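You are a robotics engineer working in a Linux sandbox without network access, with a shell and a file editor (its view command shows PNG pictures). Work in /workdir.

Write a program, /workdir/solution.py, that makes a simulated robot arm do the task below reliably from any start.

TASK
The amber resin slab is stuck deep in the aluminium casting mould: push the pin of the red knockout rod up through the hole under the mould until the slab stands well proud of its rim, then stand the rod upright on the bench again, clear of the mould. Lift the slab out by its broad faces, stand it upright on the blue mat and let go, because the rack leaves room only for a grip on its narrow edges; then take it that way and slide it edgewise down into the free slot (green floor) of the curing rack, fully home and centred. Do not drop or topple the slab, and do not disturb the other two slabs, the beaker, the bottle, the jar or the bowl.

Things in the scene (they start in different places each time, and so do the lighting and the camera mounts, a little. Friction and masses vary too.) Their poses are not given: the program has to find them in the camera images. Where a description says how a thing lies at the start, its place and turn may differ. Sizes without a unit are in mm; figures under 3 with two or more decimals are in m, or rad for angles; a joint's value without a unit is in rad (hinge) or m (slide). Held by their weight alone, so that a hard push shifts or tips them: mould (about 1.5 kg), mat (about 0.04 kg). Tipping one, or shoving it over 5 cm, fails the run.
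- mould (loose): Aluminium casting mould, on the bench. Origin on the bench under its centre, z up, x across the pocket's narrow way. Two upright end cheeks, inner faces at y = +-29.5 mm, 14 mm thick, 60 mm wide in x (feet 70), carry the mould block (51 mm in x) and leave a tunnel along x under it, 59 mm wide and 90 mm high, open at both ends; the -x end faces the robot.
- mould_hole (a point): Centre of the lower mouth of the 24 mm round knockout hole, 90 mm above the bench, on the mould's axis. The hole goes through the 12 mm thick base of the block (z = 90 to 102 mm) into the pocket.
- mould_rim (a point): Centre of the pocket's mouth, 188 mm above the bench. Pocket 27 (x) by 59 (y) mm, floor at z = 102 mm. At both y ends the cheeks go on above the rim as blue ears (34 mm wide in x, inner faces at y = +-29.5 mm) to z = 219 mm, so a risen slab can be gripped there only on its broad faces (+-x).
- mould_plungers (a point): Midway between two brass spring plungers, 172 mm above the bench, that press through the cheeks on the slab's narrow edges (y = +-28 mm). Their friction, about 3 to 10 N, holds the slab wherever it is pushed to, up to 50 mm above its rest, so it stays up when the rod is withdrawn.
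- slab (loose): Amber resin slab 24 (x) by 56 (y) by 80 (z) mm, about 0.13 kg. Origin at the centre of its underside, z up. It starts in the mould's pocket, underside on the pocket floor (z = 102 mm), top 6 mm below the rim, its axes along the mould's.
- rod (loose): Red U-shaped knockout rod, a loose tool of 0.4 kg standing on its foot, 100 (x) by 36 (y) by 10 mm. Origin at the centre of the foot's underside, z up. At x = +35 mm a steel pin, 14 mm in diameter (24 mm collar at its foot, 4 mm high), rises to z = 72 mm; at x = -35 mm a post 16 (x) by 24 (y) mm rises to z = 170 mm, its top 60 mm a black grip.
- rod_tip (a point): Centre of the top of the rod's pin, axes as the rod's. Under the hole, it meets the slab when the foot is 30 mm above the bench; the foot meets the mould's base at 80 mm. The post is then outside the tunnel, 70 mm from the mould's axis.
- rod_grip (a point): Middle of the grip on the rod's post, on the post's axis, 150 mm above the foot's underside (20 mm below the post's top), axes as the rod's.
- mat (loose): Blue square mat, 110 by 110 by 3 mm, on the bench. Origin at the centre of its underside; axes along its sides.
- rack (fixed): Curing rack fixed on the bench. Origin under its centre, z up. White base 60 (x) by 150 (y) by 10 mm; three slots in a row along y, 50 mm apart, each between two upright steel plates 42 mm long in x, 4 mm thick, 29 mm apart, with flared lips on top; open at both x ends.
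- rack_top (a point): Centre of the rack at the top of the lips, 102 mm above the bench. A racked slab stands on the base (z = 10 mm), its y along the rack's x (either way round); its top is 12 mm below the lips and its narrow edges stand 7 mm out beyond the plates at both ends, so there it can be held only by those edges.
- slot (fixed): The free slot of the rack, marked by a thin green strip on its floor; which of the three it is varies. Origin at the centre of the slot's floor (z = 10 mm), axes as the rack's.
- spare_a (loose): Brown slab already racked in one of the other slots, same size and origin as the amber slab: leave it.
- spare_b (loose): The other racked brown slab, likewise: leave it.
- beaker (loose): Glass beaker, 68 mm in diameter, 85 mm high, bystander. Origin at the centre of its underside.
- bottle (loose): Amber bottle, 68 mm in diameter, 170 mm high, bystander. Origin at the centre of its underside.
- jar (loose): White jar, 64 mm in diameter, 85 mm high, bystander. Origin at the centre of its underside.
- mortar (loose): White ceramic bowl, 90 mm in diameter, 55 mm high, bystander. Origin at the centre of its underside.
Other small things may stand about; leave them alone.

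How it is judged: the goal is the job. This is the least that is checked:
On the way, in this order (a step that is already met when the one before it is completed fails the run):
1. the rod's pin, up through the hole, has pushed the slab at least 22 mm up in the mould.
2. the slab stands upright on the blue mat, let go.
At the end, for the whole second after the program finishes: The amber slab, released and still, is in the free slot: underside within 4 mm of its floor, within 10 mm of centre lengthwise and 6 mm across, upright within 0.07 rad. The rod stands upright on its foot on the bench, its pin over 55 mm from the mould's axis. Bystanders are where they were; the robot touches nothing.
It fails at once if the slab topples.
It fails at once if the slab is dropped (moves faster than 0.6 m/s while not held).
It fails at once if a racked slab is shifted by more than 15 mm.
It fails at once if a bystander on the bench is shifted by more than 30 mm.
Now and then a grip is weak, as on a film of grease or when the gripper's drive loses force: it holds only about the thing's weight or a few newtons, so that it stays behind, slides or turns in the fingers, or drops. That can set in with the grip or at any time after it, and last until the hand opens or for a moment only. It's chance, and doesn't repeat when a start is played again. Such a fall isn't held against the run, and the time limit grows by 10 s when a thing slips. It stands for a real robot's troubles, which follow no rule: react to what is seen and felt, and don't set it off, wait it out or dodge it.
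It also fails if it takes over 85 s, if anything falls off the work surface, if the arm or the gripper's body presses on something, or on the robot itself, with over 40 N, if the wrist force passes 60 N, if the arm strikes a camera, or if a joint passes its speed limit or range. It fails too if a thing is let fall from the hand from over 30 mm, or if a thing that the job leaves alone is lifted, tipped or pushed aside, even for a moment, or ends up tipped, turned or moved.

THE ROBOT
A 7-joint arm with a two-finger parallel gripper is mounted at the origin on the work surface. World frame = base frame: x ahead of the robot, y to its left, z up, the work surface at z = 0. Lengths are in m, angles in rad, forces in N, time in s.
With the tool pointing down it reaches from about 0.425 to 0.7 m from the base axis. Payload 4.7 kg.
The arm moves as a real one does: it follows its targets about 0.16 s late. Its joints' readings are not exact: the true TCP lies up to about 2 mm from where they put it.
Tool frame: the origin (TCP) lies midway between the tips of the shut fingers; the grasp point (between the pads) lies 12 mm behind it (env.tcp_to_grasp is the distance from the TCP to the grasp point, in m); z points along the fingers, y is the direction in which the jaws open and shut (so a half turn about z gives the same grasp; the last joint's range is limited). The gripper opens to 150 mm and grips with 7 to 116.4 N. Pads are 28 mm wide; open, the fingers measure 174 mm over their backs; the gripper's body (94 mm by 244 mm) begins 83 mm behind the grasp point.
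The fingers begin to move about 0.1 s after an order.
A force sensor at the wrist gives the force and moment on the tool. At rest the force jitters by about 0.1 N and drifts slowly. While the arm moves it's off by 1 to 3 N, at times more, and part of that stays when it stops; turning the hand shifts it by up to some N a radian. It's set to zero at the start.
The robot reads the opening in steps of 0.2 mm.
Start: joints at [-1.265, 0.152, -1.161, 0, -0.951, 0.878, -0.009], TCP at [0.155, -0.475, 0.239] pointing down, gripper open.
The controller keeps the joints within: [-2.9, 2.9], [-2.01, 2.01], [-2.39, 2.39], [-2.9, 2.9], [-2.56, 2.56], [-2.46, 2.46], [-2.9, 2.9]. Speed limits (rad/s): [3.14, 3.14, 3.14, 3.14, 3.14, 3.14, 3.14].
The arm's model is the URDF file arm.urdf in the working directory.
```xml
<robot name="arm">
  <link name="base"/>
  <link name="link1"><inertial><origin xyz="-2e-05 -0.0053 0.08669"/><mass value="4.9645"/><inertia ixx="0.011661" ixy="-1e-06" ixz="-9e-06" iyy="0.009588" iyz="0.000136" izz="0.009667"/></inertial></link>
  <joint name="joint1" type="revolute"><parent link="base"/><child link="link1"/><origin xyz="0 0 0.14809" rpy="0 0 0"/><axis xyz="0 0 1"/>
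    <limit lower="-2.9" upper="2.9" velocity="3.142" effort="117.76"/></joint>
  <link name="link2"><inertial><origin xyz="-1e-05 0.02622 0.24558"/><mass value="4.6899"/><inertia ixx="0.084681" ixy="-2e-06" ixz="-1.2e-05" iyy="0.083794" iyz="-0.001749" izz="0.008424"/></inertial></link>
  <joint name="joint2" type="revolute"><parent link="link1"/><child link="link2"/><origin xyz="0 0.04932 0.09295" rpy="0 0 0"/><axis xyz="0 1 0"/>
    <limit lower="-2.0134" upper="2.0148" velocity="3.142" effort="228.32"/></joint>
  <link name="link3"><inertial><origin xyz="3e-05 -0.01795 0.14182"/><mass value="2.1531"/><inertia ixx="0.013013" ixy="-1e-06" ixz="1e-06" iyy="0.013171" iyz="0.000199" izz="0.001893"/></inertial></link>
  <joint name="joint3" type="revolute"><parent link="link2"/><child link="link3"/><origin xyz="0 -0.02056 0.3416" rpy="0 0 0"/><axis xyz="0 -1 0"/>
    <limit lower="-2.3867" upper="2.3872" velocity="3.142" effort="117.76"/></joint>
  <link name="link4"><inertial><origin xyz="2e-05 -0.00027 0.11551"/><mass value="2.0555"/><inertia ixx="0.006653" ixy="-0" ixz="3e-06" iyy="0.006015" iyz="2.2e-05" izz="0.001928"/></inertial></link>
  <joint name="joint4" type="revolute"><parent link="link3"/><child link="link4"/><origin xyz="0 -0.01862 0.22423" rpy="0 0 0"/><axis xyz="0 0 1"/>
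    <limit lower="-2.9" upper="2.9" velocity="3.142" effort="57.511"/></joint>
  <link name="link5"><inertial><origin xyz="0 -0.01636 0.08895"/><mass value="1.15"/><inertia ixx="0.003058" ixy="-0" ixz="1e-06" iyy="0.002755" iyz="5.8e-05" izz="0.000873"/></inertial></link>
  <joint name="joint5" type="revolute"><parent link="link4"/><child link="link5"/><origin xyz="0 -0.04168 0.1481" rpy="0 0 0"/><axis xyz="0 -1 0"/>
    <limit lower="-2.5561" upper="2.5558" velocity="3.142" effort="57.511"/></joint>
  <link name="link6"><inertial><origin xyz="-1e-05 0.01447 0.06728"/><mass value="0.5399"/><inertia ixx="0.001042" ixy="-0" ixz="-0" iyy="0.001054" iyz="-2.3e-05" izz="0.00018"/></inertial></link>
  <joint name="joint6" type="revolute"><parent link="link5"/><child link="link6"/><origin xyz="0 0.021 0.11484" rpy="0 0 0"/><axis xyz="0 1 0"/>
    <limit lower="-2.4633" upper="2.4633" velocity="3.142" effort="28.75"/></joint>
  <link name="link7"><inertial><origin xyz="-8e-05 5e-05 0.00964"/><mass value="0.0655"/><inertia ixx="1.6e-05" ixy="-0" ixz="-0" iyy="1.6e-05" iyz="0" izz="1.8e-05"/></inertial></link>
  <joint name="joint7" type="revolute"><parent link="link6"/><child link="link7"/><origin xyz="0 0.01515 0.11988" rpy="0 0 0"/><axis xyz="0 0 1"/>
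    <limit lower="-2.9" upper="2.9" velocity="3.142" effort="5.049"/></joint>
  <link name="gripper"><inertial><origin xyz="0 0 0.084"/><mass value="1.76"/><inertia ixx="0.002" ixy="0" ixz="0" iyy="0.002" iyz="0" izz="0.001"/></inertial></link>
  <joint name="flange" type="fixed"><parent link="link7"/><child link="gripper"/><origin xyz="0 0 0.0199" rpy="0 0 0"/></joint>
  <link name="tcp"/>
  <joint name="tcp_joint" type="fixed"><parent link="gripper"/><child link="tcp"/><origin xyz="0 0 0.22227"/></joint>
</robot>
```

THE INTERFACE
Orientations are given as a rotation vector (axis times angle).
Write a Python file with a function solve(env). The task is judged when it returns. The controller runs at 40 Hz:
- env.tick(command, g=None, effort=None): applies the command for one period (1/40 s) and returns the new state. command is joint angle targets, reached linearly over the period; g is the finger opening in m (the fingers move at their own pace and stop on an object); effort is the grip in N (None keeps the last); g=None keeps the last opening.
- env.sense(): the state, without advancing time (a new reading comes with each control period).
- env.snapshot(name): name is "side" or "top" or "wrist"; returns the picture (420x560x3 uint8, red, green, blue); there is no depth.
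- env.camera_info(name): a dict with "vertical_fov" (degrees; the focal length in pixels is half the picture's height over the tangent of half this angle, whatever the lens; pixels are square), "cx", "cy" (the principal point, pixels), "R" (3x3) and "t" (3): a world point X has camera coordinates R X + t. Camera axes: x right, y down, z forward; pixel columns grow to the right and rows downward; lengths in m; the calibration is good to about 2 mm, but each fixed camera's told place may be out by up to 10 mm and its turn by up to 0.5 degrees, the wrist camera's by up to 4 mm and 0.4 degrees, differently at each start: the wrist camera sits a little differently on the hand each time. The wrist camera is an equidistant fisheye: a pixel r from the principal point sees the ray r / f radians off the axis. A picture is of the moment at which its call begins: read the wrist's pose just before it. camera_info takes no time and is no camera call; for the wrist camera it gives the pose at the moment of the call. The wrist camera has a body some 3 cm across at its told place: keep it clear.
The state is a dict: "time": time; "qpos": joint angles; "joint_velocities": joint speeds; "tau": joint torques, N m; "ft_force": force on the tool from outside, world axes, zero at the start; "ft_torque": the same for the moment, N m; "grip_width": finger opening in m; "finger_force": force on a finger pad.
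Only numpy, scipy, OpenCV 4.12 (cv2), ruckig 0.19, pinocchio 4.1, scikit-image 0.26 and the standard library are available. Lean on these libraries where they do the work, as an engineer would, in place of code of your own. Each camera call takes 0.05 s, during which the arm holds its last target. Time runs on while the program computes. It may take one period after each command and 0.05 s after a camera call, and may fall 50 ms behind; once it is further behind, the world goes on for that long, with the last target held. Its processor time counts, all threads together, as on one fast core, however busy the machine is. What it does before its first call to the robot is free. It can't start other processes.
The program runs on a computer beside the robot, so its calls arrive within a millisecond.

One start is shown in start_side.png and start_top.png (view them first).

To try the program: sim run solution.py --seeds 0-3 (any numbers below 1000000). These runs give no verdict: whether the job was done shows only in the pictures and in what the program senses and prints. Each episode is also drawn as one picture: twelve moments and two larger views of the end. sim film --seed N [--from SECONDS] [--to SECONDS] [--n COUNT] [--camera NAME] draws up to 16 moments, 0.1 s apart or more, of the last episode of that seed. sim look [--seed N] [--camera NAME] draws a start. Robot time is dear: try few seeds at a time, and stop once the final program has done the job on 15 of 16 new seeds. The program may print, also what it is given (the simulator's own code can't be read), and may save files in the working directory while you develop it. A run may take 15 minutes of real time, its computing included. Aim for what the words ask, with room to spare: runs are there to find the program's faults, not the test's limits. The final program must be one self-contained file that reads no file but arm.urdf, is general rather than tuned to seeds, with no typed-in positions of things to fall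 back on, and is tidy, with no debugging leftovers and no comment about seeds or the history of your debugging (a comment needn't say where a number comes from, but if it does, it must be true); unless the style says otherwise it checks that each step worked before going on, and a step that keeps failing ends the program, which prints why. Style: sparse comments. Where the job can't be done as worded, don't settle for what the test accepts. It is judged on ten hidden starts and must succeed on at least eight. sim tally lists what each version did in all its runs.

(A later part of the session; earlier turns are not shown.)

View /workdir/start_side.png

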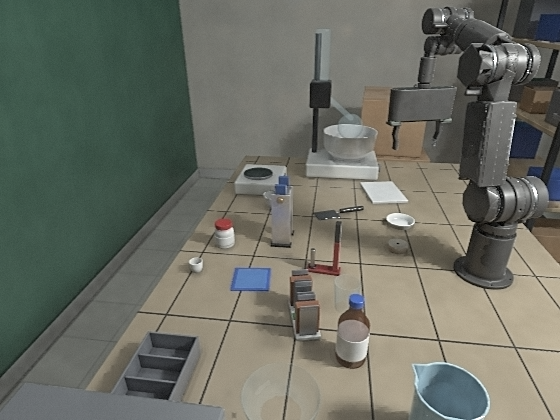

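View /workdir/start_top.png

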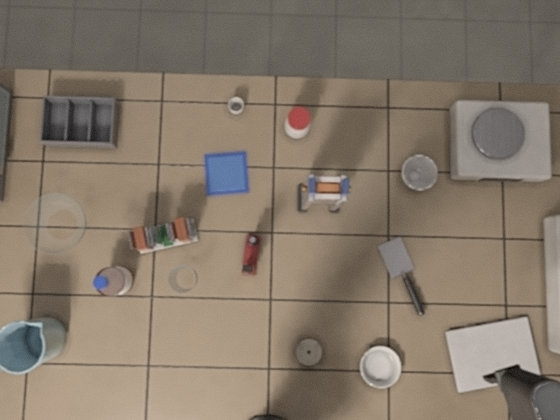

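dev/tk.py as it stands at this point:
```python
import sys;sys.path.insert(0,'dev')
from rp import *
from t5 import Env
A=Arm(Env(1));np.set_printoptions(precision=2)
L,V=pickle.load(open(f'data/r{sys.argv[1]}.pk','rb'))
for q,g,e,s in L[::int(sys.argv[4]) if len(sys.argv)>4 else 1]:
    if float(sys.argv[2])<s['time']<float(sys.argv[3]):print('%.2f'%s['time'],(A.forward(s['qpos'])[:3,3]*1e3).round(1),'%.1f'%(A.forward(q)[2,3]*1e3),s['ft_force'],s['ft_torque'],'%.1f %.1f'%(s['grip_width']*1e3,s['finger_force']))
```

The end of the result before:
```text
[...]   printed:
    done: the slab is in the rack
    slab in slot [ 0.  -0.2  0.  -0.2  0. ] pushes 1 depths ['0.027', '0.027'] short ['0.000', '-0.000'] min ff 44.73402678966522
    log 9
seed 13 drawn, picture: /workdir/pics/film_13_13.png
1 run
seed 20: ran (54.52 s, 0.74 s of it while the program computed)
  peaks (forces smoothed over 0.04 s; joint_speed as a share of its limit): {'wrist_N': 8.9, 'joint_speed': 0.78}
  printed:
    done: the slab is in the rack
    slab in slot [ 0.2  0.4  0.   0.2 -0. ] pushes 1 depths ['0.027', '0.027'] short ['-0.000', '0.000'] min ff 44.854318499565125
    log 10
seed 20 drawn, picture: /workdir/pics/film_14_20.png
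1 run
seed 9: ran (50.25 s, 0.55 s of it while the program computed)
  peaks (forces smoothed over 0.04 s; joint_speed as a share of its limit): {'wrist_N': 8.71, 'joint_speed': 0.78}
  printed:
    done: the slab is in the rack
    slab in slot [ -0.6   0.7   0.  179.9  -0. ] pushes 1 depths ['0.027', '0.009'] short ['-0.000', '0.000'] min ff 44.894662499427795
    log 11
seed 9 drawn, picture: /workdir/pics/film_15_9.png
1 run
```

```bash
cd /workdir; grep -v " fit\| settle" data/r10.txt | cut -c1-150 | sed -n 10,48p; grep "see_mould\|push_slab" data/r8.txt; sim film --seed 20 --from 12 --to 29 --n 16 --camera side; sim film --seed 20 --from 0 --to 54 --n 2 --camera top; sim film --seed 9 --from 44 --to 49 --n 4 --camera side
```

View /workdir/pics/film_14_20.png

```text
 9.33 +0.40 fingers   ->  F [-4.4 -3.6  0. ]..[-3.9 -3.3  0.9] end [-4.  -3.6  0.5] w 23.4 ff 110 z 138.1 err [0.1 0.2 0.1]
 9.73 +0.47 move  -> False F [-5.2 -3.9 -5.5]..[-2.2 -3.2  0.7] end [-4.4 -3.5 -3.8] w 23.4 ff 110 z 142.1 err [-4.8  0.7 -6.9]
 6.36 +4.10 take_rod  ->  
10.54 +2.75 move    -> False F [-7.6 -7.9 -7.1]..[-2.7  1.2 -1.6] end [-5.4 -7.9 -4.7] w 23.4 ff 110 z 252.1 err [-3.3  1.3 -0.9]
10.46 +2.83 carry_rod [ 387.7 -266.4   21.7    1.2   14.3] ->  
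13.87 +0.05 check_rod  ->  
13.92 +0.90 move  -> False F [-7.3 -6.6 -5.4]..[-2.3 -3.3 -1.2] end [-3.5 -6.5 -4.1] w 23.4 ff 110 z 166.0 err [ 3.6 -1.6  2. ]
14.82 +1.77 move   -> False F [-5.6 -7.5 -4.2]..[-1.8 -2.5 -1.5] end [-4.8 -6.  -3.9] w 23.4 ff 110 z 149.6 err [-0.3  0.1  0.5]
16.79 +0.05 see_mould  -> -0.004 
16.84 +0.15 move  -> False F [-5.  -5.9 -4.2]..[-4.5 -5.2 -3.6] end [-5.  -5.2 -3.6] w 23.4 ff 110 z 149.1 err [-2.3  1.7 -0. ]
17.32 +0.77 feel 0.166 0.025    -> False F [-5.2 -6.4 -4.9]..[-3.9 -5.  -3.4] end [-4.9 -5.8 -3.9] w 23.4 ff 110 z 162.1 err [ 0.1 -0.1 -4. ]
18.09 +1.23 feel 0.209 0.040    -> False F [-5.5 -6.4 -8.7]..[-3.9 -4.8 -3.4] end [-4.3 -6.  -7.1] w 23.4 ff 110 z 205.7 err [ 0.  -0.1 -3.4]
19.52 +0.05 see_mould  -> 0.040 
19.57 +0.40 move  -> False F [-5.  -5.4 -7.5]..[-4.5 -5.  -6.9] end [-4.5 -5.  -7.5] w 23.4 ff 110 z 209.5 err [ 0.6 -0.3  2.4]
19.97 +0.57 move  -> False F [-7.2 -6.2 -7.2]..[-4.  -4.4 -1.9] end [-4.6 -5.7 -4.7] w 23.4 ff 110 z 184.9 err [-0.4  0.3  4.9]
20.79 +0.05 see_mould  -> 0.040 
18.09 +2.75 push_slab    -> True 
20.84 +0.68 feel 0.149 0.070 3.500   -> False F [-5.6 -6.1 -5.3]..[-4.1 -4.2 -2.5] end [-4.9 -5.1 -5.2] w 23.4 ff 110 z 153.1 err [-0.4 -0.   4. ]
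 6.36 +15.36 knock_out  ->  
21.72 +1.28 move   -> False F [-6.4 -8.4 -5.8]..[-0.4 -3.5 -1.1] end [-5.6 -4.3 -2.6] w 23.4 ff 110 z 164.7 err [8.4 1.3 0.6]
23.07 +1.40 move   -> False F [-7.1 -7.7 -6.2]..[-0.4 -1.7 -1.6] end [-5.3 -6.5 -3.8] w 23.4 ff 110 z 252.3 err [-2.1  0.3 -0.8]
21.72 +2.75 carry_rod [ 375.9 -326.7    0.     1.2   -0. ] ->  
24.47 +0.00 move  -> False 
24.47 +1.40 feel 0.163 0.080    -> False F [-11.9 -11.8  -5.4]..[-1.9 -2.5 -0.7] end [-5.  -5.5 -4.8] w 23.4 ff 110 z 168.7 err [-0.   0.   5.7]
25.87 +0.67 feel 0.141 0.040    -> False F [-5.5 -6.4 -4.5]..[-4.2 -5.2 -3. ] end [-4.3 -5.4 -4.2] w 23.4 ff 110 z 144.6 err [-0.1 -0.   3.6]
26.54 +0.70 feel 0.134 0.012 2.500   -> True F [-6.2 -6.  -4.5]..[-4.3 -4.2  5.3] end [-5.9 -4.6  4.9] w 23.4 ff 110 z 138.1 err [-0.  -0.5 -0. ]
27.24 +0.52 fingers 0.060 ->  F [-6.  -5.9 -0.9]..[-4.5 -4.7  5.3] end [-4.8 -5.4  0.3] w 60.0 ff 0 z 137.9 err [ 0.3 -0.9 -0.2]
27.77 +0.55 move  -> False F [-5.1 -7.1 -2.3]..[-2.9 -4.8  1.6] end [-4.  -5.5  1.6] w 60.0 ff 0 z 178.6 err [ 0.2 -0.8 -8.4]
24.47 +3.85 set_rod_down  ->  
21.72 +6.85 park_rod  ->  
28.57 +1.85 move    -> False F [-7.1 -6.3 -2.6]..[3.4 6.9 1.9] end [2.3 0.4 0.5] w 48.0 ff 0 z 247.3 err [-3.3 -1.6  2.3]
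30.62 +0.05 see_mould  -> 0.040 
30.67 +0.53 move  -> False F [ 0.3 -0.7 -1.4]..[3.1 3.5 0.8] end [ 2.9  0.9 -1.1] w 48.0 ff 0 z 237.6 err [ 0.1 10.2  0.6]
31.42 +0.85 feel 0.195 0.070   -> False F [ 1.1 -0.4 -2. ]..[3.4 2.4 1.7] end [ 2.4  0.7 -0.7] w 48.0 ff 0 z 198.1 err [-0.2 -0.2  3.1]
32.47 +0.35 fingers   ->  F [ 1.7  0.3 -0.6]..[2.2 1.3 0.5] end [ 2.1  0.6 -0.3] w 23.8 ff 45 z 195.1 err [ 0.  -0.3  0.1]
30.67 +2.15 take_slab 0.024 0.027 ->  
32.82 +1.15 move  -> False F [ 0.9 -1.  -6.9]..[3.5 1.7 0.6] end [ 2.  0. -1.] w 23.8 ff 45 z 307.5 err [-0.4 -0.3 -0.5]
32.82 +1.15 lift_slab 0.024 0.308 0.241 ->  
33.97 +2.20 move      -> False F [-0.6 -2.5 -5.5]..[4.4 3.6 4.1] end [ 2.4  0.4 -2.7] w 23.8 ff 45 z 95.5 err [-0.   6.4  6.5]
14.83 +0.05 see_mould  -> 0.000 
17.61 +0.05 see_mould  -> 0.041 
18.88 +0.05 see_mould  -> 0.036 
19.73 +0.05 see_mould  -> 0.030 
16.18 +3.60 push_slab    -> False 
21.23 +0.05 see_mould  -> 0.039 
22.51 +0.05 see_mould  -> 0.037 
23.36 +0.05 see_mould  -> 0.032 
19.78 +3.62 push_slab  0.003  -> False 
24.78 +0.05 see_mould  -> 0.041 
26.06 +0.05 see_mould  -> 0.038 
26.91 +0.05 see_mould  -> 0.032 
23.41 +3.55 push_slab -0.003   -> False 
28.43 +0.05 see_mould  -> 0.042 
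29.71 +0.05 see_mould  -> 0.038 
30.56 +0.05 see_mould  -> 0.037 
26.96 +3.65 push_slab  -0.003  -> True 
37.01 +0.05 see_mould  -> 0.033 
picture: /workdir/pics/part_4_20.png
picture: /workdir/pics/part_5_20.png
picture: /workdir/pics/part_6_9.png
```

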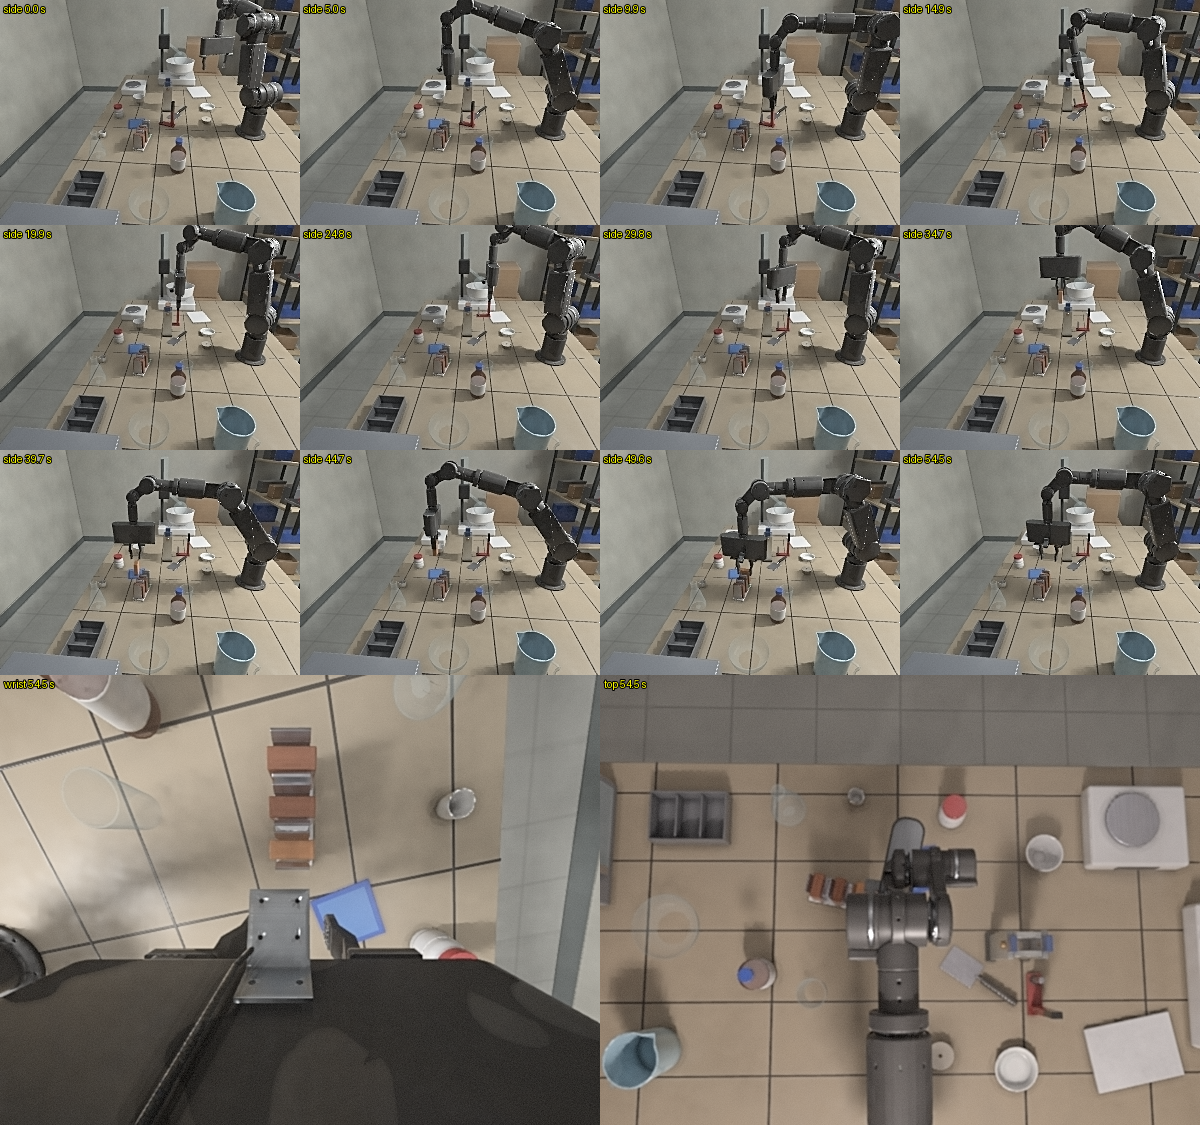

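```bash
cd /workdir; python -c "
import cv2,numpy as np
a=cv2.imread('pics/part_5_20.png');b=cv2.imread('pics/part_4_20.png');c=cv2.imread('pics/part_6_9.png');print(a.shape,b.shape,c.shape)
R=lambda x,f:cv2.resize(x,None,fx=f,fy=f,interpolation=cv2.INTER_CUBIC)
h,w=a.shape[0],a.shape[0]*4//3
A,B=a[:,:w],a[:,w:2*w]
cv2.imwrite('pics/m.png',R(np.hstack([A,B,cv2.absdiff(A,B)*3]),1800/(3*w)))
cv2.imwrite('pics/m2.png',R(c,1800/c.shape[1]))"; python dev/tk.py 10 24.3 25.2 2
```

View /workdir/pics/m.png

View /workdir/pics/m2.png

```text
(450, 1200, 3) (900, 1200, 3) (900, 1200, 3)
24.32 [ 347.1 -304.6  251.8] 253.1 [-3.87 -6.04 -4.77] [-0.13  0.14  0.05] 23.4 110.0
24.37 [ 345.9 -313.5  252. ] 253.1 [-2.87 -7.52 -4.61] [-0.29 -0.01  0.06] 23.4 110.0
24.42 [ 343.3 -320.8  252.2] 253.1 [-2.8  -6.12 -4.77] [-0.24 -0.03  0.06] 23.4 110.0
24.47 [ 339.1 -326.5  252.3] 253.1 [-5.25 -6.48 -3.84] [-0.18  0.21  0.04] 23.4 110.0
24.52 [ 337.  -329.3  252.3] 252.6 [-5.66 -6.2  -4.2 ] [0.01 0.22 0.05] 23.4 110.0
24.57 [ 337.3 -329.3  252.5] 251.3 [-6.02 -6.87 -3.87] [-0.25  0.4   0.05] 23.4 110.0
24.62 [ 339.3 -327.7  252.3] 249.4 [-6.   -6.07 -3.32] [-0.18  0.29  0.06] 23.4 110.0
24.67 [ 341.2 -325.9  252. ] 246.7 [-4.88 -4.68 -4.96] [ 0.04 -0.04  0.06] 23.4 110.0
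24.72 [ 342.3 -324.9  252.1] 243.3 [-4.43 -5.35 -4.29] [0.01 0.1  0.08] 23.4 110.0
24.77 [ 343.  -324.   252.1] 239.4 [-4.96 -5.29 -1.27] [-0.04  0.16  0.07] 23.4 110.0
24.82 [ 343.7 -323.4  249.6] 235.5 [-5.39 -4.25 -1.71] [0.02 0.22 0.08] 23.4 110.0
24.87 [ 344.7 -323.3  244.9] 231.5 [-3.78 -5.71 -4.72] [-0.07  0.08  0.05] 23.4 110.0
24.92 [ 344.8 -323.2  240.4] 227.6 [-3.62 -4.63 -3.91] [0.08 0.02 0.06] 23.4 110.0
24.97 [ 344.4 -323.6  235.9] 223.7 [-5.44 -6.04 -2.98] [-0.08  0.21  0.07] 23.4 110.0
25.02 [ 343.9 -323.8  231.1] 219.8 [-4.73 -6.7  -4.9 ] [-0.08  0.17  0.06] 23.4 110.0
25.07 [ 343.4 -324.   226.4] 215.9 [-5.18 -5.41 -4.34] [-0.05  0.18  0.06] 23.4 110.0
25.12 [ 343.  -324.3  222.2] 212.0 [-5.01 -5.73 -4.56] [-0.07  0.19  0.06] 23.4 110.0
25.17 [ 342.7 -324.6  218.4] 208.0 [-5.24 -5.16 -4.82] [-0.07  0.19  0.07] 23.4 110.0
```

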